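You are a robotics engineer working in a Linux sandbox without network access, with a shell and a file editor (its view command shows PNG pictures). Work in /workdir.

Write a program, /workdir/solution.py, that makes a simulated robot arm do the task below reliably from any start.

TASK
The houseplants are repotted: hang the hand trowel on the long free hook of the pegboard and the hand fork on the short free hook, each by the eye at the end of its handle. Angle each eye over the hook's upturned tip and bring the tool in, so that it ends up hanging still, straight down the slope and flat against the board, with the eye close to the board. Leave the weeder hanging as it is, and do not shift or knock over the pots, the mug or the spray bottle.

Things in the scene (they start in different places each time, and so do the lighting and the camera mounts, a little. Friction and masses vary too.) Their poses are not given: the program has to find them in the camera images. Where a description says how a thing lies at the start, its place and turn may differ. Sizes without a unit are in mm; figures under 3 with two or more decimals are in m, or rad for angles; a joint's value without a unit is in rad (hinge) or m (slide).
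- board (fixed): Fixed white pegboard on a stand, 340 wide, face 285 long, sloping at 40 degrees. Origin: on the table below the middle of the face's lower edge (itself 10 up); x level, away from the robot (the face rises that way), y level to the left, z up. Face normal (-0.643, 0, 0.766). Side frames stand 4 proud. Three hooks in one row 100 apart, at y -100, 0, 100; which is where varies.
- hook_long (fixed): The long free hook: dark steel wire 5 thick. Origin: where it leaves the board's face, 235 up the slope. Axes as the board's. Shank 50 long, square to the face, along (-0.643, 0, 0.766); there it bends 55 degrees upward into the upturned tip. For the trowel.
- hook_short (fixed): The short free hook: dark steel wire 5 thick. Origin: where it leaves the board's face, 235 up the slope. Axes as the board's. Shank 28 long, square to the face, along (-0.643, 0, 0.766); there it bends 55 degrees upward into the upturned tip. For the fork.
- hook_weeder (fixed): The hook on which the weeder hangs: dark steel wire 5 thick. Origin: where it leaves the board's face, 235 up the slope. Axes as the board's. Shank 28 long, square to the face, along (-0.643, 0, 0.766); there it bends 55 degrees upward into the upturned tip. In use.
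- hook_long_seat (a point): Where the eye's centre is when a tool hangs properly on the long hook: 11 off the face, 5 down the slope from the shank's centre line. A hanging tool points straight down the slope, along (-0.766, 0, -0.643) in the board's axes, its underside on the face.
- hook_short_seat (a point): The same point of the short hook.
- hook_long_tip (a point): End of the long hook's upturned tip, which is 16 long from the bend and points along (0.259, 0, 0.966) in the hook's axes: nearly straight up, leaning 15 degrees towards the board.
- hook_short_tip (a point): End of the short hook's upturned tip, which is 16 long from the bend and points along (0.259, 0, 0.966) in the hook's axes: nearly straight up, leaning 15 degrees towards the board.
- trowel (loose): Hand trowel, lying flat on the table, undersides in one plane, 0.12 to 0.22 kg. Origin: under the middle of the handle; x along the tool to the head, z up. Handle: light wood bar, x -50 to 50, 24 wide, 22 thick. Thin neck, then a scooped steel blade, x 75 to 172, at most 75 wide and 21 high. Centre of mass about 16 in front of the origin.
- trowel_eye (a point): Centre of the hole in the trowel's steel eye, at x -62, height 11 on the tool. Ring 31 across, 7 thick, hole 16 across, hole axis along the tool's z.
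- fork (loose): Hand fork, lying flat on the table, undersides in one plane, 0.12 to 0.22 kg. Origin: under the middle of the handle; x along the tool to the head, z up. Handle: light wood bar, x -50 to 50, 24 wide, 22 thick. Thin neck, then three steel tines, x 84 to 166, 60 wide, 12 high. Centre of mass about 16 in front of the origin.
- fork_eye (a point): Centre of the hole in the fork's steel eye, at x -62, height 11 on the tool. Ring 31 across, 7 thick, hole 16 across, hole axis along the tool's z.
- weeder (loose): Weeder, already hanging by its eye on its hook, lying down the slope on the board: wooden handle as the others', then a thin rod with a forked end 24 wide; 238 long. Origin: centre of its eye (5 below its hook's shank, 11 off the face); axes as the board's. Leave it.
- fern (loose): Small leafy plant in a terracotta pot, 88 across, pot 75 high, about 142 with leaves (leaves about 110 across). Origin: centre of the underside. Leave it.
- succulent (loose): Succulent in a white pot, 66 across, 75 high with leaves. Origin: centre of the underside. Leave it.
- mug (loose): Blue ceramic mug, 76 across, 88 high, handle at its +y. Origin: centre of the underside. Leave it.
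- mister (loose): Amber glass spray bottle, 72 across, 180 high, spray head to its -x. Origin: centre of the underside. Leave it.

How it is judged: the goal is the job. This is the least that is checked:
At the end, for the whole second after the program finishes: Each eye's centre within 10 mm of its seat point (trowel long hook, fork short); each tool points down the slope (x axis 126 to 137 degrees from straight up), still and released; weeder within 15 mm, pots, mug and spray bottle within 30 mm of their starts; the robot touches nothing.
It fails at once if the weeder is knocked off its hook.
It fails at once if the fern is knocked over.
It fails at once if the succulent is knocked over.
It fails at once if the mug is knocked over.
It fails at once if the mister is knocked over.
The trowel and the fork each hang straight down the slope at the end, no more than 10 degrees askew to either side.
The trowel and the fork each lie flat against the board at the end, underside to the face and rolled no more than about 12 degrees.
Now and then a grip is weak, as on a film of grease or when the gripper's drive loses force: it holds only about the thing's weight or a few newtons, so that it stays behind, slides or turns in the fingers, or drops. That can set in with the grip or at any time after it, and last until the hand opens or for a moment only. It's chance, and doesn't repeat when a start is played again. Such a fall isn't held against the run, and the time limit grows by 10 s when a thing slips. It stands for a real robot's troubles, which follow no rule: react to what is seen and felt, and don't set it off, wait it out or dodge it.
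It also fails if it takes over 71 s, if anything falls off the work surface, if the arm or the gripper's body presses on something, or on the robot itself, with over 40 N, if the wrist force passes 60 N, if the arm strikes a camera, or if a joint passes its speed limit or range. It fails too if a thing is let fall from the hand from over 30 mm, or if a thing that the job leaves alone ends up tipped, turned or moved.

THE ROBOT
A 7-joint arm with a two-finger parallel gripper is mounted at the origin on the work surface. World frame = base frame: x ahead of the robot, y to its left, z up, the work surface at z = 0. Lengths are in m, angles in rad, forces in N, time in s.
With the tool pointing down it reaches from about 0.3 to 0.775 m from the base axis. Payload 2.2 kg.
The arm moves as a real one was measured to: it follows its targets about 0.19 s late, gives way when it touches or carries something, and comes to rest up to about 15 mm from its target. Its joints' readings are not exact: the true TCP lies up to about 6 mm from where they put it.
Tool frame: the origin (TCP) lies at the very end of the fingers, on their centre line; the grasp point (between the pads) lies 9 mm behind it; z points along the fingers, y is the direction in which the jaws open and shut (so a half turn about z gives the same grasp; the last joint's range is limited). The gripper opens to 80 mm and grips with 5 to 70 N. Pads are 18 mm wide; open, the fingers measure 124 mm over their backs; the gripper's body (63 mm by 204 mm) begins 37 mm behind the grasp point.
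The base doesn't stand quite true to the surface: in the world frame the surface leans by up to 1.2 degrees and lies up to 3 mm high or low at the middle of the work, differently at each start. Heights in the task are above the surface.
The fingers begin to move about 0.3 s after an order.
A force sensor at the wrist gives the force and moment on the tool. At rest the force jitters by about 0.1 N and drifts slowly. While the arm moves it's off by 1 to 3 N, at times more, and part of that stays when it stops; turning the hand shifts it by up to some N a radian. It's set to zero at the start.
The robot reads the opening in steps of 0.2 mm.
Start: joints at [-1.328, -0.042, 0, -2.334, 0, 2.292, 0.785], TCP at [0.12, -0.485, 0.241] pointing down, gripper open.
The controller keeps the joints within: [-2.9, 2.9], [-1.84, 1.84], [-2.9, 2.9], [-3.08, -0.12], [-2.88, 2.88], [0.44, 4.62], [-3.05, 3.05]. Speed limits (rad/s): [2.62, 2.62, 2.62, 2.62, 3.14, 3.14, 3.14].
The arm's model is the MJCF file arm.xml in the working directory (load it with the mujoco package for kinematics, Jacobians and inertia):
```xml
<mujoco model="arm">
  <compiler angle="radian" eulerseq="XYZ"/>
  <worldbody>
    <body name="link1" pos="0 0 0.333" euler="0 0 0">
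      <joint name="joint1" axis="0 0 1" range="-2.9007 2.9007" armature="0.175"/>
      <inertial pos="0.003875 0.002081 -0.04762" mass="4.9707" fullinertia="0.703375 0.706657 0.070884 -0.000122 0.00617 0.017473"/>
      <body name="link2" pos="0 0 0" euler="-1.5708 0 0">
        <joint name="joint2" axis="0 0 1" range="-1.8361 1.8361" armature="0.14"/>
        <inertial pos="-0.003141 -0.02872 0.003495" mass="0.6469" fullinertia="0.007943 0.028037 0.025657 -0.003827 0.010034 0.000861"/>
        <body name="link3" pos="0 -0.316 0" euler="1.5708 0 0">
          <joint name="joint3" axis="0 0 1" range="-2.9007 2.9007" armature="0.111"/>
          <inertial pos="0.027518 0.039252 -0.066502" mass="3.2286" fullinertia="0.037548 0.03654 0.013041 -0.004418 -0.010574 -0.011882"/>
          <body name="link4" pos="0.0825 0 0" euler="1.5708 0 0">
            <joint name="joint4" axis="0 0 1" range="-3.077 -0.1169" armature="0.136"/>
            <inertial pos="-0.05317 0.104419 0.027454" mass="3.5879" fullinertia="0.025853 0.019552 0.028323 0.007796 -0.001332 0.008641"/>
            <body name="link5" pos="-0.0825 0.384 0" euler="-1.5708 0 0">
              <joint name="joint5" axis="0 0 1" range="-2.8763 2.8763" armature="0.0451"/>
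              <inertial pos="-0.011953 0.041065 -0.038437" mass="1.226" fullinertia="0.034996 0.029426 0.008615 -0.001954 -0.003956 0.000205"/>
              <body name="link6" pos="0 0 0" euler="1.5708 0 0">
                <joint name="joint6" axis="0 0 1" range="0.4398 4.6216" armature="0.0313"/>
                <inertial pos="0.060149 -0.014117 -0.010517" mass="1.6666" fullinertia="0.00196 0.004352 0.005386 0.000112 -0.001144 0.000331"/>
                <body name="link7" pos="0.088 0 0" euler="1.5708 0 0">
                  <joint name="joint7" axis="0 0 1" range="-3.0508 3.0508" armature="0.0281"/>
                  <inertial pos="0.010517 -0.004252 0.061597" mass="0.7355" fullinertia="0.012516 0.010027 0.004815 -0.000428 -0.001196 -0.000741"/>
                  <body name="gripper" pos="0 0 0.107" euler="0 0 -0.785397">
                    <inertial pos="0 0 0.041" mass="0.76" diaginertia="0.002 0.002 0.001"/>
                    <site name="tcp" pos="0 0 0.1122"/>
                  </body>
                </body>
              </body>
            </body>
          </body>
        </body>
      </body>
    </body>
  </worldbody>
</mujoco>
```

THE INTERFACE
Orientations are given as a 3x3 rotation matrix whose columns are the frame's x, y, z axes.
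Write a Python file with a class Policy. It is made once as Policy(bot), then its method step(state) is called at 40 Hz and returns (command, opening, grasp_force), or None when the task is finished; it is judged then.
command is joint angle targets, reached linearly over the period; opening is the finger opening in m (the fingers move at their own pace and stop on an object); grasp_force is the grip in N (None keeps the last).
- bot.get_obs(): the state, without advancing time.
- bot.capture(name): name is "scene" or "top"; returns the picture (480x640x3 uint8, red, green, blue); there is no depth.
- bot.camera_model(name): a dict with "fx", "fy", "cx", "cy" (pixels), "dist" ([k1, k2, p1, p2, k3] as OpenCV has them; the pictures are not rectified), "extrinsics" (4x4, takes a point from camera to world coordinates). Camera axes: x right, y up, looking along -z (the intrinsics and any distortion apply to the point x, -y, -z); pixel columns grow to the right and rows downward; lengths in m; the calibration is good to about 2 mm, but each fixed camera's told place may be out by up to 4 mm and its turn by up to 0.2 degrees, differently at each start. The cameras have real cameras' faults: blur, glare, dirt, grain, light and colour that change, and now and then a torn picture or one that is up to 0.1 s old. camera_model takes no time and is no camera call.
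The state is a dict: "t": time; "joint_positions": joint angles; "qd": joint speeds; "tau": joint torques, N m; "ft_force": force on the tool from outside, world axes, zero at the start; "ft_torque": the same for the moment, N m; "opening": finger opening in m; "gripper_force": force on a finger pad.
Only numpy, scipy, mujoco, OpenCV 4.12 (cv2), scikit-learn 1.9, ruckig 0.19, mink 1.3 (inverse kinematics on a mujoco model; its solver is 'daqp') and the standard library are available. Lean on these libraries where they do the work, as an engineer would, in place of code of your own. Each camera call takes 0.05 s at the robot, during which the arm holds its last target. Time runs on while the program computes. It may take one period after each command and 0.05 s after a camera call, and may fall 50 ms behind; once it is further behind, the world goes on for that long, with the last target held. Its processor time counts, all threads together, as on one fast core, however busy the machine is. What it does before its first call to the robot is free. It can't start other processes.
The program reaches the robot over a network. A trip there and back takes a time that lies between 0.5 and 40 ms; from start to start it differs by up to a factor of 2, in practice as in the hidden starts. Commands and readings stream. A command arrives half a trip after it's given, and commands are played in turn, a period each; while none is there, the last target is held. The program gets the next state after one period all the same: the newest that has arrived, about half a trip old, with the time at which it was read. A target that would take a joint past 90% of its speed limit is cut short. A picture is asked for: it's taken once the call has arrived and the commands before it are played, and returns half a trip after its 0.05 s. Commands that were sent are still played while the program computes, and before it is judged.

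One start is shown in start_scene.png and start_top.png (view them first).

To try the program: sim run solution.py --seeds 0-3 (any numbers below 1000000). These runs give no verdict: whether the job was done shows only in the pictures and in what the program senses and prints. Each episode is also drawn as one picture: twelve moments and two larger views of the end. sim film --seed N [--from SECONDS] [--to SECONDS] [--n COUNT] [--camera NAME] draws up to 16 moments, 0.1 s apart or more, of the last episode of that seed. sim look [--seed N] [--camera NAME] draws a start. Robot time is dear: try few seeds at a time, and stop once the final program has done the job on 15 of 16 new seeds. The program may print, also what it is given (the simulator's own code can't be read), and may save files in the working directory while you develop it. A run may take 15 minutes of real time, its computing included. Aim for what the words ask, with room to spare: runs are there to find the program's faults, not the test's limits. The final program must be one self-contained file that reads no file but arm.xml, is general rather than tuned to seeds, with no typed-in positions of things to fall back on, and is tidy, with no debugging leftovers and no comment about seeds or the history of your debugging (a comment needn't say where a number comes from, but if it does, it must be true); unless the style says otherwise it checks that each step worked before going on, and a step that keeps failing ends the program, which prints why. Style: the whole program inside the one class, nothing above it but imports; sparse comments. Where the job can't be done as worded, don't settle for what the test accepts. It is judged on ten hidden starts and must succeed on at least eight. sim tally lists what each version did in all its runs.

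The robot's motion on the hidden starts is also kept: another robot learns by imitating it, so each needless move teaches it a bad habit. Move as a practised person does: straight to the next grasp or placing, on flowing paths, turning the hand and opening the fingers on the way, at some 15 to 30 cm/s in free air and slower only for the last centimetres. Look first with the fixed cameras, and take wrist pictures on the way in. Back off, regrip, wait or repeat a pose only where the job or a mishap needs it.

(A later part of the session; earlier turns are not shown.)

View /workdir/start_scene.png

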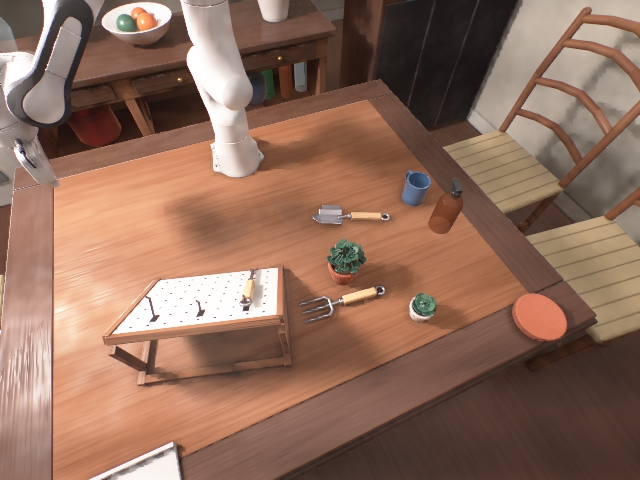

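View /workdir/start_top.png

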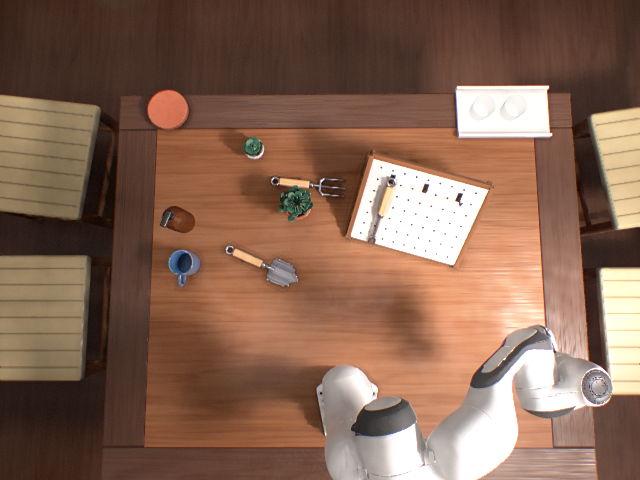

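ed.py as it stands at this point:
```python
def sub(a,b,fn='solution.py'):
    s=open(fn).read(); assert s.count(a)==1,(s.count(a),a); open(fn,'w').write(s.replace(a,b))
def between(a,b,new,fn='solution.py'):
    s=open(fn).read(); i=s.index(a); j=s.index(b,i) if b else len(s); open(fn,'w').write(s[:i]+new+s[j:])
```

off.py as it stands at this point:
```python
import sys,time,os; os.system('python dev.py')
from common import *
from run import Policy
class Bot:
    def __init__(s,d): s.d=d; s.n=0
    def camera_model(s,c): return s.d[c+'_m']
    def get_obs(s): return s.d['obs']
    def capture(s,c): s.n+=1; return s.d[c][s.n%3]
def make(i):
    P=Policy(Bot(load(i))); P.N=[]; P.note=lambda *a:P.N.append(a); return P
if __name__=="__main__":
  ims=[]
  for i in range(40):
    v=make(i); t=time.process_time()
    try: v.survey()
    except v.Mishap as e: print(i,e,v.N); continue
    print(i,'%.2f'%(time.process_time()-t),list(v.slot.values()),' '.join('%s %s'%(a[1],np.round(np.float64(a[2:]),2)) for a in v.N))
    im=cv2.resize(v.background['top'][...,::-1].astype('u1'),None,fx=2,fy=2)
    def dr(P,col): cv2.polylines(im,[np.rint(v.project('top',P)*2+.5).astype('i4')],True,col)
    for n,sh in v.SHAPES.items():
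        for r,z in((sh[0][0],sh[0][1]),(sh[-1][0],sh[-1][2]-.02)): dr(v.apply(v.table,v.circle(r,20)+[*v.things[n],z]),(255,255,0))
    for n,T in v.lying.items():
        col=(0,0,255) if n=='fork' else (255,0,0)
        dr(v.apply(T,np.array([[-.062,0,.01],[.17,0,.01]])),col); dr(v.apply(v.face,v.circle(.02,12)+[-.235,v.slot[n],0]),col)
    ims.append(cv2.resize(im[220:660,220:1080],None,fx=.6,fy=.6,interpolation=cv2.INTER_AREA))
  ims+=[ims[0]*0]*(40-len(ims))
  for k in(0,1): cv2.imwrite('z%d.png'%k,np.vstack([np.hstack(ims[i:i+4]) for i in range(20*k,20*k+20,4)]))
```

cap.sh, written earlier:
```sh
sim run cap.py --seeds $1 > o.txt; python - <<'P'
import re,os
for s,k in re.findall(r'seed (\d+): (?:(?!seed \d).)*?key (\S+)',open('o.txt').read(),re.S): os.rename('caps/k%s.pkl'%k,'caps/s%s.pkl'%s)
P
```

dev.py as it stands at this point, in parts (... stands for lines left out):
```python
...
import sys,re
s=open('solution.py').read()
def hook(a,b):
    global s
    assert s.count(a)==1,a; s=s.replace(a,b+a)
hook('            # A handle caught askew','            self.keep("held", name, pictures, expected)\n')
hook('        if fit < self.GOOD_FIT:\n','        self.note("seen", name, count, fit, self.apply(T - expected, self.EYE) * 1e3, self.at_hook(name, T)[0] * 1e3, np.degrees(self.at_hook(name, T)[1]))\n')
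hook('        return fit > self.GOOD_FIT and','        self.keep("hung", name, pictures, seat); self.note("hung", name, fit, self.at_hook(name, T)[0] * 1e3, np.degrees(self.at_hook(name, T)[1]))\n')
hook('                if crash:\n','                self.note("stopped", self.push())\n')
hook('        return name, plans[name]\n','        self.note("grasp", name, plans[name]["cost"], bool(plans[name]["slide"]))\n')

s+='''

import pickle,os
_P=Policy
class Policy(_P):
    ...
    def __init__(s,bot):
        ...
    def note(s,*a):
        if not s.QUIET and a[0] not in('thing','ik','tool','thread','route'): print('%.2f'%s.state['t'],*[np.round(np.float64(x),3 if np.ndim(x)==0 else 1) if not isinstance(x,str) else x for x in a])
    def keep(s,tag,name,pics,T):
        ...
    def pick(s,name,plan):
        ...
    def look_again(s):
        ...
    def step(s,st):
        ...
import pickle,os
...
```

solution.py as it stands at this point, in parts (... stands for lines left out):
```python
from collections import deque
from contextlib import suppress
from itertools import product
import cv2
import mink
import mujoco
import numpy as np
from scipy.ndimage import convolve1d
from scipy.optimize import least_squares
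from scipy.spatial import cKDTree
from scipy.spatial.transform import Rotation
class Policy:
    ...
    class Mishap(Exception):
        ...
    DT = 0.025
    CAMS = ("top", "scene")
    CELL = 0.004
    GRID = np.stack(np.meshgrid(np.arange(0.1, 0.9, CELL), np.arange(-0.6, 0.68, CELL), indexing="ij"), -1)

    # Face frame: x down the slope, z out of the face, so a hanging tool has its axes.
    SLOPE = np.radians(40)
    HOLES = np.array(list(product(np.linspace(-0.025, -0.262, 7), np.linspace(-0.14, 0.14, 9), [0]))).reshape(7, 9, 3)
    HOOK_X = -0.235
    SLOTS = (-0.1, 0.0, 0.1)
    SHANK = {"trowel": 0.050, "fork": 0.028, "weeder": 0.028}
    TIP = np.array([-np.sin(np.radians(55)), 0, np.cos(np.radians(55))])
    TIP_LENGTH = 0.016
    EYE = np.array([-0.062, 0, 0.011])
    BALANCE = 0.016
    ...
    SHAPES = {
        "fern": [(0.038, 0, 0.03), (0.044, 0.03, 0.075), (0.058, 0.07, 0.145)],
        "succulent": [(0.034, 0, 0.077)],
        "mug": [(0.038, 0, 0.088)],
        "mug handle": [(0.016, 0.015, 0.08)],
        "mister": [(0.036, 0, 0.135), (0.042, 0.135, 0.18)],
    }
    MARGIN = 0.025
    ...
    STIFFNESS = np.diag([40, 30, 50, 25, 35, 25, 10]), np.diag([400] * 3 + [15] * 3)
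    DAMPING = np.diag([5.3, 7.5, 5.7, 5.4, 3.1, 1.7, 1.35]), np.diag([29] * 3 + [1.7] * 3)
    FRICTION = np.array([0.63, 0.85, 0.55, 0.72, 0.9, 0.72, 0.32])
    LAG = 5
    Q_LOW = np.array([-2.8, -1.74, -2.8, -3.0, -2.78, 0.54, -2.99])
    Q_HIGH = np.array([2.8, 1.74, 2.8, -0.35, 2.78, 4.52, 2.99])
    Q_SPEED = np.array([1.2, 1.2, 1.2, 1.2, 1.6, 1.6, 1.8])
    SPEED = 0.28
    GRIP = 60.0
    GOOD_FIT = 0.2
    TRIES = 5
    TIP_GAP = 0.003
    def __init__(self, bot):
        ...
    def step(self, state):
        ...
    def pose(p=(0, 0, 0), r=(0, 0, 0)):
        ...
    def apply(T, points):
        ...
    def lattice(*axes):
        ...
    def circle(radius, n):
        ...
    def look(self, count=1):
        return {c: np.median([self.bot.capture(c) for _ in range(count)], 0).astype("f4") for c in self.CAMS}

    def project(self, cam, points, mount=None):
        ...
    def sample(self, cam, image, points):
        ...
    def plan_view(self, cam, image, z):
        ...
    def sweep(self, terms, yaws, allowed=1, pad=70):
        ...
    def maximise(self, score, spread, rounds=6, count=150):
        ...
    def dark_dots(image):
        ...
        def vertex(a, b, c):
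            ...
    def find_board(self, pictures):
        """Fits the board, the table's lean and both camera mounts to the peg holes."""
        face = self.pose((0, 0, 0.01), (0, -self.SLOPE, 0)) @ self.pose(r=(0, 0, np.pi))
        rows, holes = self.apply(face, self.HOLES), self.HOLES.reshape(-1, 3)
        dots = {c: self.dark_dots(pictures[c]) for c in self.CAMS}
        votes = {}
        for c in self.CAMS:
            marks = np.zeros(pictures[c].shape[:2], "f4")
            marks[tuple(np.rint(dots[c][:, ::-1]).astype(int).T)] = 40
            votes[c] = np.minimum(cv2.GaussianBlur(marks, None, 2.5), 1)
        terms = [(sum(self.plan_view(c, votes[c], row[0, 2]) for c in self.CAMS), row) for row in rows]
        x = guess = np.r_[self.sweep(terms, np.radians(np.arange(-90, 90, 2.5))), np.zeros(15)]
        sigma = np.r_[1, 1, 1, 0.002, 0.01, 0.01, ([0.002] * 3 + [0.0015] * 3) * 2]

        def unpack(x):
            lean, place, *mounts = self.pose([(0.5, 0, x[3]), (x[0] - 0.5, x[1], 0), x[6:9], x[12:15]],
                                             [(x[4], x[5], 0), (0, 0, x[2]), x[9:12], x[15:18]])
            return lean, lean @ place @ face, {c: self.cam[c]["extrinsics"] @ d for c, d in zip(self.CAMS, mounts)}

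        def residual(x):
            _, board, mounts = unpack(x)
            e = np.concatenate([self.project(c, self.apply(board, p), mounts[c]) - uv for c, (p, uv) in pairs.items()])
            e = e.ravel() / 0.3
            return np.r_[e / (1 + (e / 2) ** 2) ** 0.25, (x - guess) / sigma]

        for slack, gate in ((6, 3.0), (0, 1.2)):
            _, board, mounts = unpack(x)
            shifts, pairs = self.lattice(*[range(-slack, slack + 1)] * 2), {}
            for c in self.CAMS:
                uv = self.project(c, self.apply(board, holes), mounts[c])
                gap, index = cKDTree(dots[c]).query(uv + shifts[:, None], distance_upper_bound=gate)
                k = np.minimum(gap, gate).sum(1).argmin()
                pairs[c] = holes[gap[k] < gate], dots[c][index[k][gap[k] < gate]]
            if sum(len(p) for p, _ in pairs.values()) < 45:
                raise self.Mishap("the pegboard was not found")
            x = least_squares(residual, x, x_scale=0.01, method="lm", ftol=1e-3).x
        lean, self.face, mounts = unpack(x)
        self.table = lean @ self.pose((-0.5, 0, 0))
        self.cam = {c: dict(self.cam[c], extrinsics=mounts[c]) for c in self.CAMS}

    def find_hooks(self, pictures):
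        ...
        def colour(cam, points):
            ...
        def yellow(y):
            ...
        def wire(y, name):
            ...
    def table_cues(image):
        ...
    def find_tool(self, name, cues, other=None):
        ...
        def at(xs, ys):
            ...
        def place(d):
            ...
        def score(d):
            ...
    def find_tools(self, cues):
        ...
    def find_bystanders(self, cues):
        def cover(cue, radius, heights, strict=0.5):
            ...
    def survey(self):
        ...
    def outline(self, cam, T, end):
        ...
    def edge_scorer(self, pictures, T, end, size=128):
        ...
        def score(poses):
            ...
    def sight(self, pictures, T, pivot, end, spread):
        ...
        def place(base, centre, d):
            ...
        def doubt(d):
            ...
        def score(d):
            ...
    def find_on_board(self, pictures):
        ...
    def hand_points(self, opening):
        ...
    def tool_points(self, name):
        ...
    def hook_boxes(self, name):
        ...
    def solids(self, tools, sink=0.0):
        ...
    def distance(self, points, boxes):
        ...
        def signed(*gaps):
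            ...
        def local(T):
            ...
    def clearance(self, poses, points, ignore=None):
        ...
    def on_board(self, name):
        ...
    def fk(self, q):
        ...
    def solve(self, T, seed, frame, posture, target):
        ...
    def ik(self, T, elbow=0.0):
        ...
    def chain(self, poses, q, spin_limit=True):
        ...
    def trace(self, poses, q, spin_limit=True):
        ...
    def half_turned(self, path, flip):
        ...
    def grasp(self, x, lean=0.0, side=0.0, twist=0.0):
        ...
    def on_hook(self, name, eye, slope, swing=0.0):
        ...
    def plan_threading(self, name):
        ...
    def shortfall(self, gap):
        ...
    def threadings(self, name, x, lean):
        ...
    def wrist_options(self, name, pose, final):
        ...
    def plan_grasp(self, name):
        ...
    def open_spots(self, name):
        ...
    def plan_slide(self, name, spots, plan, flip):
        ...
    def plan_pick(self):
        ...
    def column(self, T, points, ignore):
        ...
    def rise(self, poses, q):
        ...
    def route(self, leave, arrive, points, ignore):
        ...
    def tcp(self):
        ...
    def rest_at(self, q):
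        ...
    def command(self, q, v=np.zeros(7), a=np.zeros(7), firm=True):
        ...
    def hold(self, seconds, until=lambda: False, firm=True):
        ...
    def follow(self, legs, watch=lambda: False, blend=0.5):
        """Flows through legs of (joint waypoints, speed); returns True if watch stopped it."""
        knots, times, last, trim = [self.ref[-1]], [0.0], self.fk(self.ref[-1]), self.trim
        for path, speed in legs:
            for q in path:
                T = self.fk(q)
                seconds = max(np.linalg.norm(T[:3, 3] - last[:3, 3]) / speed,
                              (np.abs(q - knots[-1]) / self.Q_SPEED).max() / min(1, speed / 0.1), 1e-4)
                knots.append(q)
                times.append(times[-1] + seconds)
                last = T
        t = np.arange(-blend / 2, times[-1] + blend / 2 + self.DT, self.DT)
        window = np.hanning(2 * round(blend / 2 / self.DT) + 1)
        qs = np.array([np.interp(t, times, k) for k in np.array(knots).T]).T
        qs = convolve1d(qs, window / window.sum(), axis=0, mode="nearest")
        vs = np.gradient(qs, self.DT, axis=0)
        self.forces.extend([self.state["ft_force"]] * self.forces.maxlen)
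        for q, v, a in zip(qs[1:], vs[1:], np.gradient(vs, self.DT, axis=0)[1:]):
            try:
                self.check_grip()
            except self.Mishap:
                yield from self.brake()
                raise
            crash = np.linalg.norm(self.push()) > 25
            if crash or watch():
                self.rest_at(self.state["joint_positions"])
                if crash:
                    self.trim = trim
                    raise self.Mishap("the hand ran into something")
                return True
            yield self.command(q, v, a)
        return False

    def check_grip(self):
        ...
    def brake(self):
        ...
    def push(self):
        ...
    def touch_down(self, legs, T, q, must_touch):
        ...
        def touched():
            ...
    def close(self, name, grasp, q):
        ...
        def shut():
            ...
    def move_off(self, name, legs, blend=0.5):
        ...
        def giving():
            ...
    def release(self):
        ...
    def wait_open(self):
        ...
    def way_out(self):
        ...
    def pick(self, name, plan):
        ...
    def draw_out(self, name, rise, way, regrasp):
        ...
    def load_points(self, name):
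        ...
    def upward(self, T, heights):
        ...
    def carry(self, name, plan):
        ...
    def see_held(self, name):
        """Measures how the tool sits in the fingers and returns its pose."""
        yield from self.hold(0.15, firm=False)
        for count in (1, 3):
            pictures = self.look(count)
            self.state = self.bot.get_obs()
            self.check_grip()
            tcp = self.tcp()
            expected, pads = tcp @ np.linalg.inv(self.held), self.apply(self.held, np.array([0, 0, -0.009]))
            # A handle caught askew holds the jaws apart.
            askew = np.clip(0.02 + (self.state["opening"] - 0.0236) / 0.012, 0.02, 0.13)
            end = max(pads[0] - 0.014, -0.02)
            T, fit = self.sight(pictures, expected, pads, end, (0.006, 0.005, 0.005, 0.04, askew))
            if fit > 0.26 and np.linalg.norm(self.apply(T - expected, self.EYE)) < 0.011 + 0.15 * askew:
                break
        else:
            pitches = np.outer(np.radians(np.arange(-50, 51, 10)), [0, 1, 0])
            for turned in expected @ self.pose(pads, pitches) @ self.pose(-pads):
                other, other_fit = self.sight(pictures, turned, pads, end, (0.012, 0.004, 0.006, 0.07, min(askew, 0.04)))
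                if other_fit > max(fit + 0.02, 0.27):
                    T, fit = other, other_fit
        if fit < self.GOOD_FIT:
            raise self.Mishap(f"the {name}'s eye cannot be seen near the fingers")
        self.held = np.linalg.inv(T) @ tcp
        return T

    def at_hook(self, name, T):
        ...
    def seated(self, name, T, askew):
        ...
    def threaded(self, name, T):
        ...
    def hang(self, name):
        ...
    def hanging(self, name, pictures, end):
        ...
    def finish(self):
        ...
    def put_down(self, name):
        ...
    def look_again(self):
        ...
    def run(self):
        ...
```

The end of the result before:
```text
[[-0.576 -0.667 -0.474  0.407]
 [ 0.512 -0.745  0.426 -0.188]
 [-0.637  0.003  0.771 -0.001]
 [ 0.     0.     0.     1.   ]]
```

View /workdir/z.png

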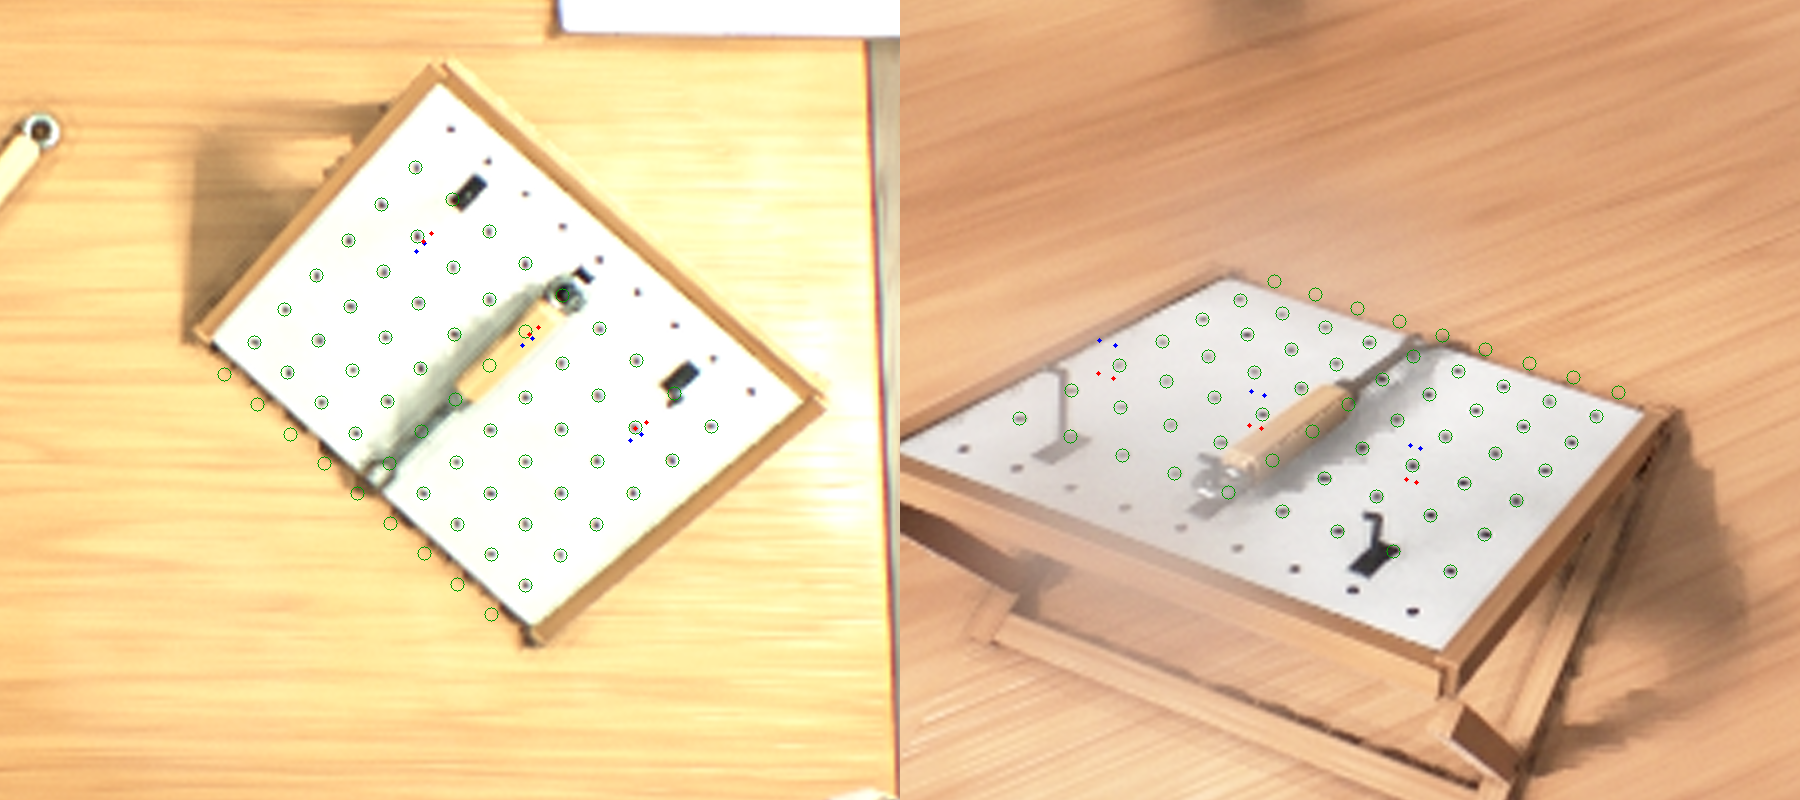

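```bash
cd /workdir && export OMP_NUM_THREADS=1 && python - <<'P'
from ed import sub,between
sub('''    HOLES = np.array(list(product(np.linspace(-0.025, -0.262, 7), np.linspace(-0.14, 0.14, 9), [0]))).reshape(7, 9, 3)
''','''    HOLES = np.array(list(product(np.linspace(-0.025, -0.262, 7), np.linspace(-0.14, 0.14, 9), [0]))).reshape(7, 9, 3)
''')
sub('''        rows, holes = self.apply(face, self.HOLES), self.HOLES.reshape(-1, 3)
''','')
sub('''for c in self.CAMS), row) for row in rows]''','''for c in self.CAMS), row)
                 for row in self.apply(face, self.HOLES)]''')
between('''        for slack, gate in ((6, 3.0), (0, 1.2)):''','''            if sum(len(p) for p''','''        # The pattern repeats, so match a wider one and keep the window of it that holds most holes.
        wider = np.pad(self.HOLES, ((1, 1), (1, 1), (0, 0)), "reflect", reflect_type="odd")
        windows = [np.s_[i:i + 7, j:j + 9] for i, j in product(range(3), repeat=2)]
        for slack, gate in ((6, 3.0), (0, 1.5), (0, 1.2)):
            _, board, mounts = unpack(x)
            shifts, hit, index = self.lattice(*[range(-slack, slack + 1)] * 2), {}, {}
            for c in self.CAMS:
                uv = self.project(c, self.apply(board, wider), mounts[c])
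                gap, nearest = cKDTree(dots[c]).query(uv + shifts[:, None, None], distance_upper_bound=gate)
                k = np.minimum(gap, gate).sum((1, 2)).argmin()
                hit[c], index[c] = gap[k] < gate, nearest[k]
            w = max(windows, key=lambda w: sum(hit[c][w].sum() for c in self.CAMS))
            pairs = {c: (self.HOLES[hit[c][w]], dots[c][index[c][w][hit[c][w]]]) for c in self.CAMS}
''')
sub('''        return {c: np.median([self.bot.capture(c) for _ in range(count)], 0).astype("f4") for c in self.CAMS}
''','''        pictures = {c: np.median([self.bot.capture(c) for _ in range(count)], 0).astype("f4") for c in self.CAMS}
        self.state = self.bot.get_obs()
        return pictures
''')
sub('''            self.state = self.bot.get_obs()
            self.check_grip()''','''            self.check_grip()''')
s=open('dev.py').read()
s=s.replace("hook('                if crash:","""hook('            if sum(len(p) for p, _ in','            self.note("holes", w[0].start, w[1].start, *[len(p) for p, _ in pairs.values()], *np.sort([sum(hit[c][w].sum() for c in self.CAMS) for w in windows])[-2:])\\n')
hook('        if min(wire(a, "trowel")','        self.note("wire", wire(a, "trowel"), wire(b, "fork"), wire(b, "trowel"), wire(a, "fork"), *sorted(map(yellow, self.SLOTS)))\\n')
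hook('        return fit, place(d)\\n','        self.note("tool", name, fit)\\n')
hook('            if score.max() < 0.08','            self.note("thing", name, score.max(), (score * free).max())\\n')
hook('                if crash:""",1).replace("'thread','route')","'thread','route','holes','wire')")
open('dev.py','w').write(s)
P
bash cap.sh 200-259; cat > off2.py <<'P'
from off import *
import glob,re,multiprocessing as mp
def one(i):
    v=make(i); t=time.process_time()
    try: v.survey()
    except v.Mishap as e: return '%d FAIL %s %s'%(i,e,v.N),None
    f=lambda a:' '.join('%.2f'%x if isinstance(x,(float,np.floating)) else str(x)[:3] for x in a[1:])
    txt='%d %.2fs z%.0f | '%(i,time.process_time()-t,v.face[2,3]*1e3)+' | '.join(f(a) for a in v.N)
    im=cv2.resize(v.background['top'][...,::-1].astype('u1'),None,fx=2,fy=2)
    def dr(P,col): cv2.polylines(im,[np.rint(v.project('top',P)*2+.5).astype('i4')],True,col,2)
    for n,sh in v.SHAPES.items():
        dr(v.apply(v.table,v.circle(sh[-1][0],20)+[*v.things[n],sh[-1][2]-.02]),(255,255,0))
    for n,T in v.lying.items():
        col=(0,0,255) if n=='fork' else (255,0,0)
        dr(v.apply(T,np.array([[-.062,0,.01],[.07,0,.01]])),col); dr(v.apply(v.face,v.circle(.02,12)+[-.235,v.slot[n],0]),col)
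    im=cv2.resize(im[220:660,220:1080],None,fx=.55,fy=.55,interpolation=cv2.INTER_AREA); cv2.putText(im,str(i),(2,14),0,.5,(255,255,255),2)
    return txt,im
S=sorted(int(x) for x in re.findall(r'caps/s(\d+)',' '.join(glob.glob('caps/s*'))))
with mp.Pool(4) as p: R=p.map(one,S)
print('\n'.join(r[0] for r in R))
ims=[r[1] for r in R[40:] if r[1] is not None]; ims+=[ims[0]*0]*(64-len(ims))
for k in(0,1): cv2.imwrite('z%d.png'%k,np.vstack([np.hstack(ims[i:i+4]) for i in range(32*k,32*k+32,4)]))
P
python off2.py
```

```text
0 0.85s z9 | 1 1 59 59 106 118 | 1 1 57 59 103 116 | 1 1 56 59 101 115 | 0.72 0.75 0.01 0.42 0.11 0.13 0.71 | tro 1.30 | for 1.35 | fer 0.53 0.33 | suc 0.91 0.12 | mug 0.86 0.27 | mis 1.05 0.24
1 0.81s z11 | 1 1 41 58 89 99 | 1 1 41 53 85 94 | 1 1 40 51 82 91 | 0.66 0.73 -0.00 0.60 0.01 0.01 0.18 | tro 1.34 | for 1.28 | fer 0.76 0.33 | suc 0.91 0.16 | mug 0.84 0.14 | mis 0.89 0.16
2 0.62s z6 | 1 1 59 57 110 116 | 1 1 57 55 102 112 | 1 1 57 54 99 111 | 1.02 0.89 -0.03 0.68 0.07 0.08 0.67 | tro 1.22 | for 1.31 | fer 0.79 0.33 | suc 0.91 0.15 | mug 0.86 0.26 | mis 1.05 0.23
3 0.69s z13 | 1 1 60 59 105 119 | 1 1 57 56 99 113 | 1 1 57 55 98 112 | 0.84 0.91 0.04 0.47 0.13 0.15 0.87 | tro 1.33 | for 1.38 | fer 0.78 0.32 | suc 0.90 0.17 | mug 0.84 0.11 | mis 0.67 0.27
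4 0.66s z5 | 1 1 54 57 100 111 | 1 1 51 56 95 107 | 1 1 51 56 95 107 | 1.04 1.00 0.00 0.66 0.03 0.04 0.39 | tro 1.42 | for 1.34 | fer 0.73 0.33 | suc 0.88 0.18 | mug 0.82 0.14 | mis 0.95 0.26
5 0.61s z3 | 1 1 59 57 105 116 | 1 1 59 58 108 117 | 1 1 57 56 101 113 | 0.96 0.85 0.17 0.47 0.07 0.08 0.91 | tro 1.44 | for 1.41 | fer 0.75 0.31 | suc 0.87 0.16 | mug 0.85 0.20 | mis 1.14 0.44
6 0.71s z13 | 1 1 56 56 98 112 | 1 1 56 56 98 112 | 1 1 56 56 98 112 | 0.63 0.75 -0.03 0.34 0.15 0.18 0.77 | tro 1.34 | for 1.29 | fer 0.73 0.31 | suc 0.88 0.14 | mug 0.86 0.15 | mis 1.16 0.23
7 0.62s z7 | 1 1 59 60 105 119 | 1 1 57 58 101 115 | 1 1 57 58 101 115 | 0.66 0.80 -0.01 0.41 0.19 0.20 0.82 | tro 1.43 | for 1.33 | fer 0.74 0.29 | suc 0.82 0.17 | mug 0.87 0.11 | mis 0.87 0.20
8 0.64s z11 | 1 1 57 58 101 115 | 1 1 55 54 95 109 | 1 1 54 53 93 107 | 0.82 0.74 0.00 0.99 0.09 0.13 0.56 | tro 1.37 | for 1.18 | fer 0.79 0.31 | suc 0.88 0.19 | mug 0.86 0.19 | mis 1.12 0.28
9 0.66s z14 | 1 1 31 57 78 88 | 1 1 29 54 73 83 | 1 1 29 53 72 82 | 0.99 0.98 -0.00 0.68 0.03 0.04 0.31 | tro 1.44 | for 1.30 | fer 0.72 0.28 | suc 0.78 0.14 | mug 0.80 0.13 | mis 1.05 0.37
10 0.61s z9 | 1 1 60 57 107 117 | 1 1 59 57 104 116 | 1 1 58 57 102 115 | 0.90 0.93 -0.04 0.47 0.11 0.12 0.76 | tro 1.35 | for 1.30 | fer 0.76 0.32 | suc 0.89 0.17 | mug 0.86 0.25 | mis 1.11 0.23
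11 0.63s z9 | 1 1 37 59 86 96 | 1 1 36 58 84 94 | 1 1 35 58 83 93 | 0.89 0.98 0.01 0.49 0.14 0.14 0.46 | tro 1.09 | for 1.12 | fer 0.72 0.30 | suc 0.74 0.15 | mug 0.76 0.17 | mis 0.87 0.32
12 0.69s z9 | 1 1 60 57 104 117 | 1 1 59 53 98 112 | 1 1 57 52 95 109 | 0.82 0.62 0.01 0.98 0.04 0.12 0.67 | tro 1.13 | for 1.34 | fer 0.75 0.30 | suc 0.88 0.13 | mug 0.80 0.17 | mis 0.94 0.26
13 0.67s z10 | 1 1 60 57 103 117 | 1 1 58 56 100 114 | 1 1 57 54 98 111 | 0.65 0.70 0.00 0.58 0.00 0.01 0.66 | tro 1.41 | for 1.35 | fer 0.81 0.32 | suc 0.89 0.25 | mug 0.86 0.15 | mis 1.02 0.24
14 0.68s z11 | 1 1 61 59 110 120 | 1 1 59 57 106 116 | 1 1 57 56 103 113 | 0.81 0.92 -0.01 0.61 0.04 0.05 0.84 | tro 1.41 | for 1.28 | fer 0.75 0.30 | suc 0.89 0.10 | mug 0.82 0.17 | mis 1.09 0.26
15 0.66s z3 | 1 1 61 60 115 121 | 1 1 60 58 106 118 | 1 1 57 57 101 114 | 0.77 0.72 -0.01 0.43 0.05 0.05 0.70 | tro 1.37 | for 1.32 | fer 0.78 0.32 | suc 0.91 0.15 | mug 0.81 0.11 | mis 0.82 0.24
16 0.66s z13 | 1 1 60 57 104 117 | 1 1 59 55 101 114 | 1 1 58 55 99 113 | 0.39 0.34 0.02 0.33 0.06 0.06 0.54 | tro 1.32 | for 1.29 | fer 0.66 0.30 | suc 0.86 0.10 | mug 0.61 0.15 | mis 0.46 0.17
17 0.58s z7 | 1 1 61 57 104 118 | 1 1 59 57 102 116 | 1 1 58 56 100 114 | 0.64 0.62 0.01 0.65 0.03 0.04 0.73 | tro 1.45 | for 1.05 | fer 0.78 0.32 | suc 0.91 0.12 | mug 0.87 0.19 | mis 1.10 0.17
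18 0.84s z7 | 1 1 54 59 101 113 | 1 1 52 59 99 111 | 1 1 51 59 98 110 | 1.09 0.91 -0.02 0.52 0.19 0.19 0.62 | tro 1.17 | for 1.32 | fer 0.77 0.32 | suc 0.90 0.12 | mug 0.79 0.14 | mis 0.98 0.37
19 0.92s z6 | 1 1 57 59 102 116 | 1 1 55 59 100 114 | 1 1 55 59 100 114 | 1.07 0.88 0.09 0.46 0.11 0.13 0.78 | tro 1.51 | for 1.01 | for 0.84 | fer 0.76 0.31 | suc 0.90 0.05 | mug 0.85 0.19 | mis 1.16 0.36
20 0.64s z13 | 1 1 61 57 109 118 | 1 1 58 55 100 113 | 1 1 57 55 99 112 | 0.95 0.99 -0.07 0.59 0.13 0.13 0.68 | tro 1.46 | for 1.21 | fer 0.72 0.28 | suc 0.72 0.23 | mug 0.86 0.17 | mis 1.14 0.24
21 0.68s z16 | 1 1 58 59 107 117 | 1 1 56 58 102 114 | 1 1 56 58 101 114 | 0.48 0.53 0.01 0.29 0.16 0.20 0.70 | tro 1.33 | for 0.99 | fer 0.77 0.30 | suc 0.85 0.11 | mug 0.84 0.14 | mis 0.53 0.16
22 0.67s z12 | 1 1 56 57 99 113 | 1 1 56 56 98 112 | 1 1 55 56 97 111 | 0.66 0.71 0.04 0.30 0.19 0.21 0.76 | tro 1.34 | for 1.44 | fer 0.76 0.29 | suc 0.80 0.13 | mug 0.87 0.23 | mis 1.16 0.29
23 0.66s z14 | 1 1 57 56 101 113 | 1 1 55 56 99 111 | 1 1 55 56 97 111 | 0.91 1.01 0.01 0.54 0.30 0.31 0.93 | tro 1.43 | for 1.39 | fer 0.79 0.34 | suc 0.90 0.17 | mug 0.85 0.16 | mis 1.09 0.25
24 0.57s z4 | 1 1 58 57 102 115 | 1 1 55 56 98 111 | 1 1 55 55 97 110 | 0.82 0.88 0.12 0.68 0.21 0.22 0.89 | tro 1.38 | for 1.37 | fer 0.76 0.31 | suc 0.88 0.18 | mug 0.83 0.14 | mis 0.93 0.26
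25 0.62s z11 | 1 1 60 59 106 119 | 1 1 58 59 104 117 | 1 1 58 59 104 117 | 0.95 0.97 0.12 0.48 0.06 0.07 0.61 | tro 1.40 | for 1.25 | fer 0.75 0.30 | suc 0.88 0.06 | mug 0.77 0.16 | mis 0.68 0.16
26 0.63s z9 | 1 1 60 56 109 116 | 1 1 56 54 101 110 | 1 1 56 54 99 110 | 0.77 0.95 0.00 0.57 -0.01 -0.00 0.63 | tro 1.39 | for 1.38 | fer 0.75 0.30 | suc 0.79 0.19 | mug 0.89 0.26 | mis 1.14 0.25
27 0.89s z8 | 1 1 61 60 107 121 | 1 1 59 55 100 114 | 1 1 58 55 99 113 | 0.82 0.75 -0.00 0.80 0.10 0.15 0.90 | tro 1.22 | for 1.45 | tro 1.18 | fer 0.75 0.31 | suc 0.88 0.12 | mug 0.86 0.27 | mis 1.12 0.35
28 0.60s z10 | 1 1 46 59 96 105 | 1 1 46 56 93 102 | 1 1 46 56 93 102 | 0.75 1.01 -0.00 0.46 0.22 0.23 0.75 | tro 1.44 | for 1.24 | fer 0.78 0.32 | suc 0.89 0.22 | mug 0.87 0.14 | mis 1.10 0.23
29 0.60s z14 | 1 1 61 60 109 121 | 1 1 58 58 103 116 | 1 1 58 56 101 114 | 0.40 0.55 -0.00 0.32 0.20 0.22 0.83 | tro 1.38 | for 1.12 | fer 0.71 0.29 | suc 0.85 0.12 | mug 0.83 0.23 | mis 0.57 0.16
30 0.78s z10 | 1 1 60 58 107 118 | 1 1 57 55 99 112 | 1 1 56 55 98 111 | 0.85 0.83 -0.01 0.46 0.02 0.02 0.71 | tro 1.20 | for 1.44 | tro 0.99 | fer 0.74 0.31 | suc 0.88 0.08 | mug 0.78 0.13 | mis 0.78 0.42
31 0.60s z8 | 1 1 60 56 105 116 | 1 1 58 56 100 114 | 1 1 58 56 100 114 | 0.84 0.81 0.06 0.45 0.06 0.08 0.76 | tro 1.47 | for 1.30 | fer 0.78 0.32 | suc 0.87 0.19 | mug 0.87 0.22 | mis 0.94 0.27
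32 0.64s z12 | 1 1 57 60 104 117 | 1 1 57 59 102 116 | 1 1 57 59 102 116 | 0.79 0.44 0.05 0.41 0.07 0.10 0.67 | tro 1.40 | for 1.37 | fer 0.76 0.31 | suc 0.88 0.26 | mug 0.86 0.15 | mis 1.14 0.28
33 0.87s z14 | 1 1 57 55 100 112 | 1 1 56 54 97 110 | 1 1 56 54 97 110 | 0.66 0.93 0.00 0.51 0.20 0.21 0.91 | tro 1.18 | for 1.40 | tro 1.00 | fer 0.80 0.30 | suc 0.82 0.11 | mug 0.87 0.23 | mis 1.08 0.26
34 0.65s z8 | 1 1 53 57 96 110 | 1 1 52 56 94 108 | 1 1 52 56 94 108 | 0.81 0.98 0.03 0.48 0.34 0.34 0.99 | tro 1.41 | for 1.34 | fer 0.71 0.28 | suc 0.82 0.06 | mug 0.76 0.09 | mis 1.16 0.31
35 0.64s z10 | 1 1 60 59 111 119 | 1 1 58 58 104 116 | 1 1 58 56 100 114 | 0.66 0.79 0.00 0.96 0.02 0.02 0.73 | tro 1.33 | for 1.33 | fer 0.76 0.29 | suc 0.88 0.07 | mug 0.85 0.20 | mis 1.15 0.29
36 0.66s z13 | 1 1 61 59 109 120 | 1 1 58 59 103 117 | 1 1 57 59 102 116 | 0.75 0.94 -0.01 0.41 0.05 0.09 0.88 | tro 1.41 | for 1.41 | fer 0.72 0.22 | suc 0.54 0.19 | mug 0.84 0.16 | mis 1.00 0.24
37 0.68s z14 | 1 1 60 54 101 114 | 1 1 57 53 98 110 | 1 1 57 53 98 110 | 0.80 0.81 -0.01 0.38 0.27 0.28 0.85 | tro 1.28 | for 1.33 | fer 0.71 0.29 | suc 0.79 0.18 | mug 0.83 0.17 | mis 1.18 0.26
38 0.66s z11 | 1 1 59 60 110 119 | 1 1 57 58 103 115 | 1 1 56 56 99 112 | 0.77 0.66 -0.02 0.51 0.03 0.05 0.68 | tro 1.23 | for 1.30 | fer 0.76 0.32 | suc 0.89 0.11 | mug 0.81 0.18 | mis 0.74 0.50
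39 0.69s z6 | 1 1 60 60 106 120 | 1 1 60 59 105 119 | 1 1 60 59 105 119 | 0.56 0.70 -0.01 0.37 0.10 0.12 0.58 | tro 1.22 | for 1.20 | fer 0.78 0.34 | suc 0.90 0.21 | mug 0.85 0.15 | mis 0.80 0.18
105 0.65s z13 | 2 1 60 58 104 118 | 1 1 57 56 100 113 | 1 1 57 56 100 113 | 0.23 0.85 0.03 0.13 0.01 0.06 0.70 | tro 1.30 | for 1.39 | fer 0.80 0.32 | suc 0.89 0.14 | mug 0.86 0.28 | mis 1.05 0.46
200 0.64s z12 | 1 1 60 58 108 118 | 1 1 56 57 101 113 | 1 1 55 56 98 111 | 0.92 0.78 -0.00 0.70 0.05 0.06 0.65 | tro 1.41 | for 1.15 | fer 0.74 0.31 | suc 0.87 0.13 | mug 0.81 0.17 | mis 1.07 0.27
201 0.67s z5 | 1 1 59 55 101 114 | 1 1 58 54 99 112 | 1 1 57 54 98 111 | 0.94 0.93 0.16 0.48 0.15 0.17 0.79 | tro 1.45 | for 1.27 | fer 0.78 0.29 | suc 0.88 0.13 | mug 0.86 0.14 | mis 1.20 0.48
202 0.52s z7 | 1 1 61 60 108 121 | 1 1 59 58 103 117 | 1 1 57 58 101 115 | 0.42 0.44 0.08 0.27 0.09 0.11 0.70 | tro 1.40 | for 1.23 | fer 0.77 0.32 | suc 0.89 0.12 | mug 0.87 0.16 | mis 0.31 0.24
203 0.63s z13 | 1 1 60 43 93 103 | 1 1 56 40 86 96 | 1 1 56 38 83 94 | 0.36 0.38 -0.00 0.28 0.05 0.08 0.60 | tro 1.31 | for 1.14 | fer 0.66 0.30 | suc 0.85 0.13 | mug 0.77 0.17 | mis 1.02 0.32
204 0.67s z9 | 1 1 58 58 102 116 | 1 1 56 57 99 113 | 1 1 56 57 99 113 | 0.84 0.92 -0.00 0.67 0.15 0.16 0.75 | tro 1.41 | for 1.44 | fer 0.80 0.33 | suc 0.88 0.19 | mug 0.86 0.21 | mis 1.09 0.21
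205 0.64s z10 | 1 1 60 58 105 118 | 1 1 57 55 98 112 | 1 1 56 55 97 111 | 0.96 0.93 0.06 0.98 0.07 0.10 0.61 | tro 1.44 | for 1.41 | fer 0.78 0.33 | suc 0.90 0.17 | mug 0.85 0.23 | mis 1.19 0.22
206 0.82s z7 | 1 1 58 57 101 115 | 1 1 57 56 99 113 | 1 1 57 56 99 113 | 1.00 0.98 0.00 0.59 0.16 0.17 0.77 | tro 1.16 | for 1.41 | tro 1.00 | fer 0.75 0.30 | suc 0.87 0.00 | mug 0.84 0.09 | mis 1.05 0.29
207 0.67s z15 | 1 1 57 60 103 117 | 1 1 56 58 100 114 | 1 1 55 56 98 111 | 0.84 0.75 0.11 0.31 0.27 0.28 0.86 | tro 1.47 | for 1.39 | fer 0.74 0.31 | suc 0.84 0.21 | mug 0.85 0.17 | mis 0.99 0.18
208 0.66s z10 | 1 1 61 59 106 120 | 1 1 58 55 99 113 | 1 1 57 55 98 112 | 0.79 0.86 -0.01 0.57 0.09 0.10 0.72 | tro 1.23 | for 1.25 | fer 0.75 0.32 | suc 0.90 0.12 | mug 0.85 0.16 | mis 1.16 0.19
209 0.66s z15 | 1 1 59 60 106 119 | 1 1 57 58 102 115 | 1 1 56 57 100 113 | 0.53 0.55 -0.05 0.32 0.14 0.20 0.66 | tro 1.09 | for 1.24 | fer 0.67 0.27 | suc 0.76 0.12 | mug 0.69 0.11 | mis 0.45 0.17
210 0.63s z12 | 1 1 57 59 102 116 | 1 1 56 57 99 113 | 1 1 56 56 98 112 | 0.75 0.90 0.00 0.47 0.20 0.22 0.84 | tro 1.48 | for 1.41 | fer 0.81 0.33 | suc 0.90 0.12 | mug 0.87 0.18 | mis 1.25 0.28
211 0.62s z7 | 1 1 60 56 105 116 | 1 1 58 55 100 113 | 1 1 58 55 100 113 | 1.05 1.04 0.15 0.58 0.05 0.08 0.73 | tro 1.37 | for 1.15 | fer 0.72 0.31 | suc 0.86 0.19 | mug 0.84 0.27 | mis 0.75 0.15
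212 0.57s z12 | 1 1 61 58 108 119 | 1 1 60 57 104 117 | 1 1 59 57 103 116 | 1.08 1.12 0.01 0.60 0.15 0.17 0.82 | tro 1.43 | for 1.37 | fer 0.73 0.30 | suc 0.87 0.18 | mug 0.81 0.16 | mis 1.02 0.35
213 0.62s z10 | 1 1 59 60 107 119 | 1 1 57 58 102 115 | 1 1 57 58 102 115 | 0.94 0.78 -0.00 0.90 0.19 0.23 0.95 | tro 1.33 | for 1.39 | fer 0.71 0.27 | suc 0.75 0.18 | mug 0.73 0.10 | mis 1.13 0.22
214 0.72s z6 | 1 1 59 59 104 118 | 1 1 57 59 102 116 | 1 1 57 58 101 115 | 0.57 0.43 0.09 0.36 0.07 0.09 0.60 | tro 1.37 | for 1.34 | fer 0.75 0.32 | suc 0.89 0.17 | mug 0.87 0.14 | mis 0.94 0.28
215 0.68s z13 | 1 1 61 57 108 118 | 1 1 55 54 96 109 | 1 1 55 53 95 108 | 0.77 0.76 0.00 0.51 0.09 0.10 0.74 | tro 1.29 | for 1.28 | fer 0.80 0.33 | suc 0.90 0.13 | mug 0.82 0.16 | mis 0.73 0.20
216 0.68s z15 | 1 1 59 59 112 118 | 1 1 57 56 100 113 | 1 1 56 55 97 111 | 0.88 0.86 -0.10 0.63 0.03 0.03 0.73 | tro 1.25 | for 1.32 | fer 0.75 0.31 | suc 0.89 0.16 | mug 0.83 0.20 | mis 1.01 0.31
217 0.65s z11 | 1 1 59 58 103 117 | 1 1 58 55 100 113 | 1 1 57 54 98 111 | 0.95 0.87 -0.00 0.55 0.06 0.07 0.86 | tro 1.49 | for 1.37 | fer 0.78 0.31 | suc 0.89 0.20 | mug 0.85 0.17 | mis 1.04 0.24
218 0.66s z16 | 1 1 61 57 107 118 | 1 1 57 55 98 112 | 1 1 57 55 98 112 | 0.63 0.82 0.04 0.68 0.14 0.16 0.70 | tro 1.37 | for 1.29 | fer 0.75 0.32 | suc 0.90 0.17 | mug 0.86 0.16 | mis 0.63 0.25
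219 0.60s z6 | 1 1 61 45 94 106 | 1 1 60 42 90 102 | 1 1 59 42 89 101 | 0.52 0.45 0.00 0.62 0.04 0.04 0.70 | tro 1.40 | for 1.40 | fer 0.78 0.31 | suc 0.88 0.12 | mug 0.86 0.25 | mis 1.00 0.27
220 0.58s z4 | 1 1 57 57 103 114 | 1 1 57 54 98 111 | 1 1 55 54 96 109 | 1.03 0.95 0.04 0.65 0.08 0.08 0.75 | tro 1.38 | for 1.04 | fer 0.76 0.30 | suc 0.87 0.12 | mug 0.86 0.20 | mis 1.09 0.41
221 0.60s z11 | 1 1 58 58 106 116 | 1 1 56 56 99 112 | 1 1 55 56 98 111 | 0.81 0.94 0.08 0.60 0.11 0.12 0.83 | tro 1.35 | for 1.44 | fer 0.72 0.30 | suc 0.87 0.13 | mug 0.72 0.14 | mis 1.11 0.25
222 0.53s z12 | 1 1 57 57 100 114 | 1 1 56 55 97 111 | 1 1 56 55 97 111 | 0.91 1.05 0.20 0.53 0.12 0.14 0.77 | tro 1.51 | for 1.46 | fer 0.75 0.32 | suc 0.89 0.16 | mug 0.85 0.20 | mis 0.93 0.44
223 0.52s z8 | 1 1 59 61 108 120 | 1 1 56 58 101 114 | 1 1 56 56 99 112 | 0.71 0.68 0.00 0.53 0.25 0.27 0.80 | tro 1.25 | for 1.29 | fer 0.72 0.31 | suc 0.87 0.17 | mug 0.69 0.15 | mis 0.85 0.21
224 0.47s z10 | 1 1 61 59 111 120 | 1 1 59 56 104 115 | 1 1 57 54 99 111 | 0.92 0.94 -0.00 0.52 0.09 0.09 0.62 | tro 1.44 | for 1.34 | fer 0.78 0.32 | suc 0.90 0.25 | mug 0.83 0.17 | mis 0.98 0.34
225 0.68s z13 | 1 1 60 60 112 120 | 1 1 59 58 104 117 | 1 1 56 57 100 113 | 0.78 0.85 0.00 0.54 0.05 0.06 0.77 | tro 1.47 | for 1.45 | fer 0.78 0.30 | suc 0.87 0.23 | mug 0.82 0.17 | mis 1.09 0.37
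226 0.67s z13 | 1 1 60 58 106 118 | 1 1 58 56 100 114 | 1 1 57 55 98 112 | 0.64 0.62 0.00 0.76 -0.01 0.01 0.59 | tro 1.35 | for 1.38 | fer 0.76 0.31 | suc 0.88 0.23 | mug 0.86 0.22 | mis 0.96 0.19
227 0.67s z7 | 1 1 57 58 101 115 | 1 1 57 56 100 113 | 1 1 57 56 100 113 | 0.66 0.91 -0.01 0.48 0.30 0.30 0.97 | tro 1.39 | for 1.21 | fer 0.79 0.30 | suc 0.87 0.15 | mug 0.83 0.22 | mis 1.10 0.17
228 0.51s z11 | 1 1 60 57 104 117 | 1 1 58 57 101 115 | 1 1 57 54 97 111 | 0.63 0.69 -0.01 0.65 0.10 0.13 0.59 | tro 1.33 | for 1.36 | fer 0.79 0.31 | suc 0.89 0.17 | mug 0.86 0.24 | mis 0.93 0.15
229 0.48s z9 | 1 1 61 58 110 119 | 1 1 58 55 100 113 | 1 1 57 54 98 111 | 0.88 0.88 0.00 0.50 0.12 0.15 0.79 | tro 1.32 | for 1.14 | fer 0.75 0.30 | suc 0.86 0.17 | mug 0.85 0.11 | mis 1.21 0.34
230 0.55s z5 | 1 1 57 60 106 117 | 1 1 56 59 101 115 | 1 1 55 58 99 113 | 0.74 0.87 -0.02 0.46 0.06 0.07 0.66 | tro 1.10 | for 1.38 | fer 0.71 0.30 | suc 0.85 0.12 | mug 0.81 0.20 | mis 1.07 0.27
231 0.49s z12 | 1 1 58 57 101 115 | 1 1 56 56 98 112 | 1 1 56 56 98 112 | 0.28 0.40 0.06 0.30 0.38 0.43 0.79 | tro 1.28 | for 1.31 | fer 0.68 0.28 | suc 0.82 0.13 | mug 0.39 0.14 | mis 0.86 0.22
232 0.51s z15 | 1 1 61 57 108 118 | 1 1 57 55 99 112 | 1 1 56 55 98 111 | 0.56 0.78 -0.00 0.40 0.04 0.05 0.67 | tro 1.40 | for 1.41 | fer 0.80 0.33 | suc 0.91 0.21 | mug 0.86 0.22 | mis 0.95 0.28
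233 0.49s z7 | 1 1 59 60 107 119 | 1 1 58 56 101 114 | 1 1 57 56 100 113 | 0.44 0.48 0.00 0.34 0.09 0.10 0.44 | tro 1.26 | for 1.32 | fer 0.70 0.40 | suc 0.89 0.13 | mug 0.85 0.11 | mis 0.77 0.33
234 0.49s z9 | 1 1 58 59 107 117 | 1 1 57 57 100 114 | 1 1 56 53 96 109 | 0.81 0.67 0.02 0.52 0.15 0.16 0.76 | tro 1.24 | for 1.36 | fer 0.80 0.31 | suc 0.89 0.16 | mug 0.83 0.14 | mis 0.81 0.25
235 0.47s z9 | 1 1 59 57 102 116 | 1 1 56 56 98 112 | 1 1 56 56 98 112 | 0.63 0.91 -0.01 0.49 0.20 0.21 0.77 | tro 1.34 | for 1.43 | fer 0.77 0.30 | suc 0.82 0.13 | mug 0.87 0.16 | mis 0.92 0.15
236 0.50s z6 | 1 1 59 61 107 120 | 1 1 58 58 102 116 | 1 1 57 58 101 115 | 0.50 0.61 -0.00 0.35 0.09 0.09 0.72 | tro 1.35 | for 1.23 | fer 0.69 0.29 | suc 0.85 0.16 | mug 0.71 0.09 | mis 0.49 0.25
237 0.47s z11 | 1 1 61 59 108 120 | 1 1 59 59 105 118 | 1 1 58 57 101 115 | 0.63 0.70 0.02 0.38 0.05 0.09 0.78 | tro 1.46 | for 1.42 | fer 0.78 0.30 | suc 0.78 0.16 | mug 0.84 0.19 | mis 1.19 0.39
238 0.50s z9 | 1 1 52 59 103 111 | 1 1 51 58 100 109 | 1 1 50 56 97 106 | 0.86 1.04 -0.00 0.48 0.16 0.18 0.77 | tro 1.41 | for 1.25 | fer 0.74 0.27 | suc 0.73 0.17 | mug 0.85 0.15 | mis 0.76 0.23
239 0.48s z12 | 1 1 19 59 70 78 | 1 1 18 57 67 75 | 1 1 15 57 64 72 | 0.56 0.57 -0.00 0.41 0.01 0.01 0.27 | tro 1.46 | for 1.33 | fer 0.75 0.33 | suc 0.87 0.17 | mug 0.86 0.18 | mis 0.98 0.25
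240 0.48s z10 | 1 1 60 59 105 119 | 1 1 57 54 97 111 | 1 1 55 54 95 109 | 0.47 0.53 0.00 0.58 0.04 0.04 0.63 | tro 1.37 | for 1.14 | fer 0.61 0.29 | suc 0.83 0.12 | mug 0.86 0.27 | mis 0.85 0.20
241 0.48s z8 | 1 1 60 61 110 121 | 1 1 60 60 106 120 | 1 1 59 59 104 118 | 0.35 0.49 -0.01 0.29 0.16 0.17 0.55 | tro 1.18 | for 1.21 | fer 0.70 0.30 | suc 0.89 0.08 | mug 0.81 0.09 | mis 0.80 0.17
242 0.48s z7 | 1 1 58 59 103 117 | 1 1 55 57 99 112 | 1 1 55 55 96 110 | 0.83 0.69 0.01 0.59 0.10 0.11 0.70 | tro 1.39 | for 1.39 | fer 0.79 0.33 | suc 0.90 0.18 | mug 0.84 0.23 | mis 0.91 0.17
243 0.58s z6 | 1 1 50 58 96 108 | 1 1 48 56 92 104 | 1 1 47 54 89 101 | 0.59 1.08 -0.01 0.42 0.06 0.06 0.39 | tro 1.42 | for 1.32 | fer 0.77 0.21 | suc 0.46 0.19 | mug 0.86 0.20 | mis 0.84 0.27
244 0.58s z18 | 1 1 59 56 102 115 | 1 1 55 54 96 109 | 1 1 55 53 95 108 | 0.42 0.63 -0.01 0.32 0.21 0.22 0.72 | tro 1.32 | for 1.39 | fer 0.74 0.30 | suc 0.86 0.17 | mug 0.85 0.09 | mis 0.72 0.18
245 0.67s z10 | 1 1 61 59 111 120 | 1 1 58 58 103 116 | 1 1 58 57 102 115 | 0.86 0.86 0.00 0.55 0.03 0.05 0.84 | tro 1.37 | for 1.19 | fer 0.75 0.30 | suc 0.85 0.15 | mug 0.82 0.11 | mis 1.18 0.30
246 0.58s z10 | 1 1 57 59 106 116 | 1 1 56 59 102 115 | 1 1 54 59 100 113 | 0.97 0.85 -0.00 0.52 0.04 0.05 0.74 | tro 1.43 | for 1.42 | fer 0.78 0.30 | suc 0.82 0.17 | mug 0.85 0.21 | mis 1.14 0.33
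Traceback (most recent call last):
  File "<stdin>", line 2, in <module>
FileNotFoundError: [Errno 2] No such file or directory: 'caps/k0.338409.pkl' -> 'caps/s247.pkl'
```

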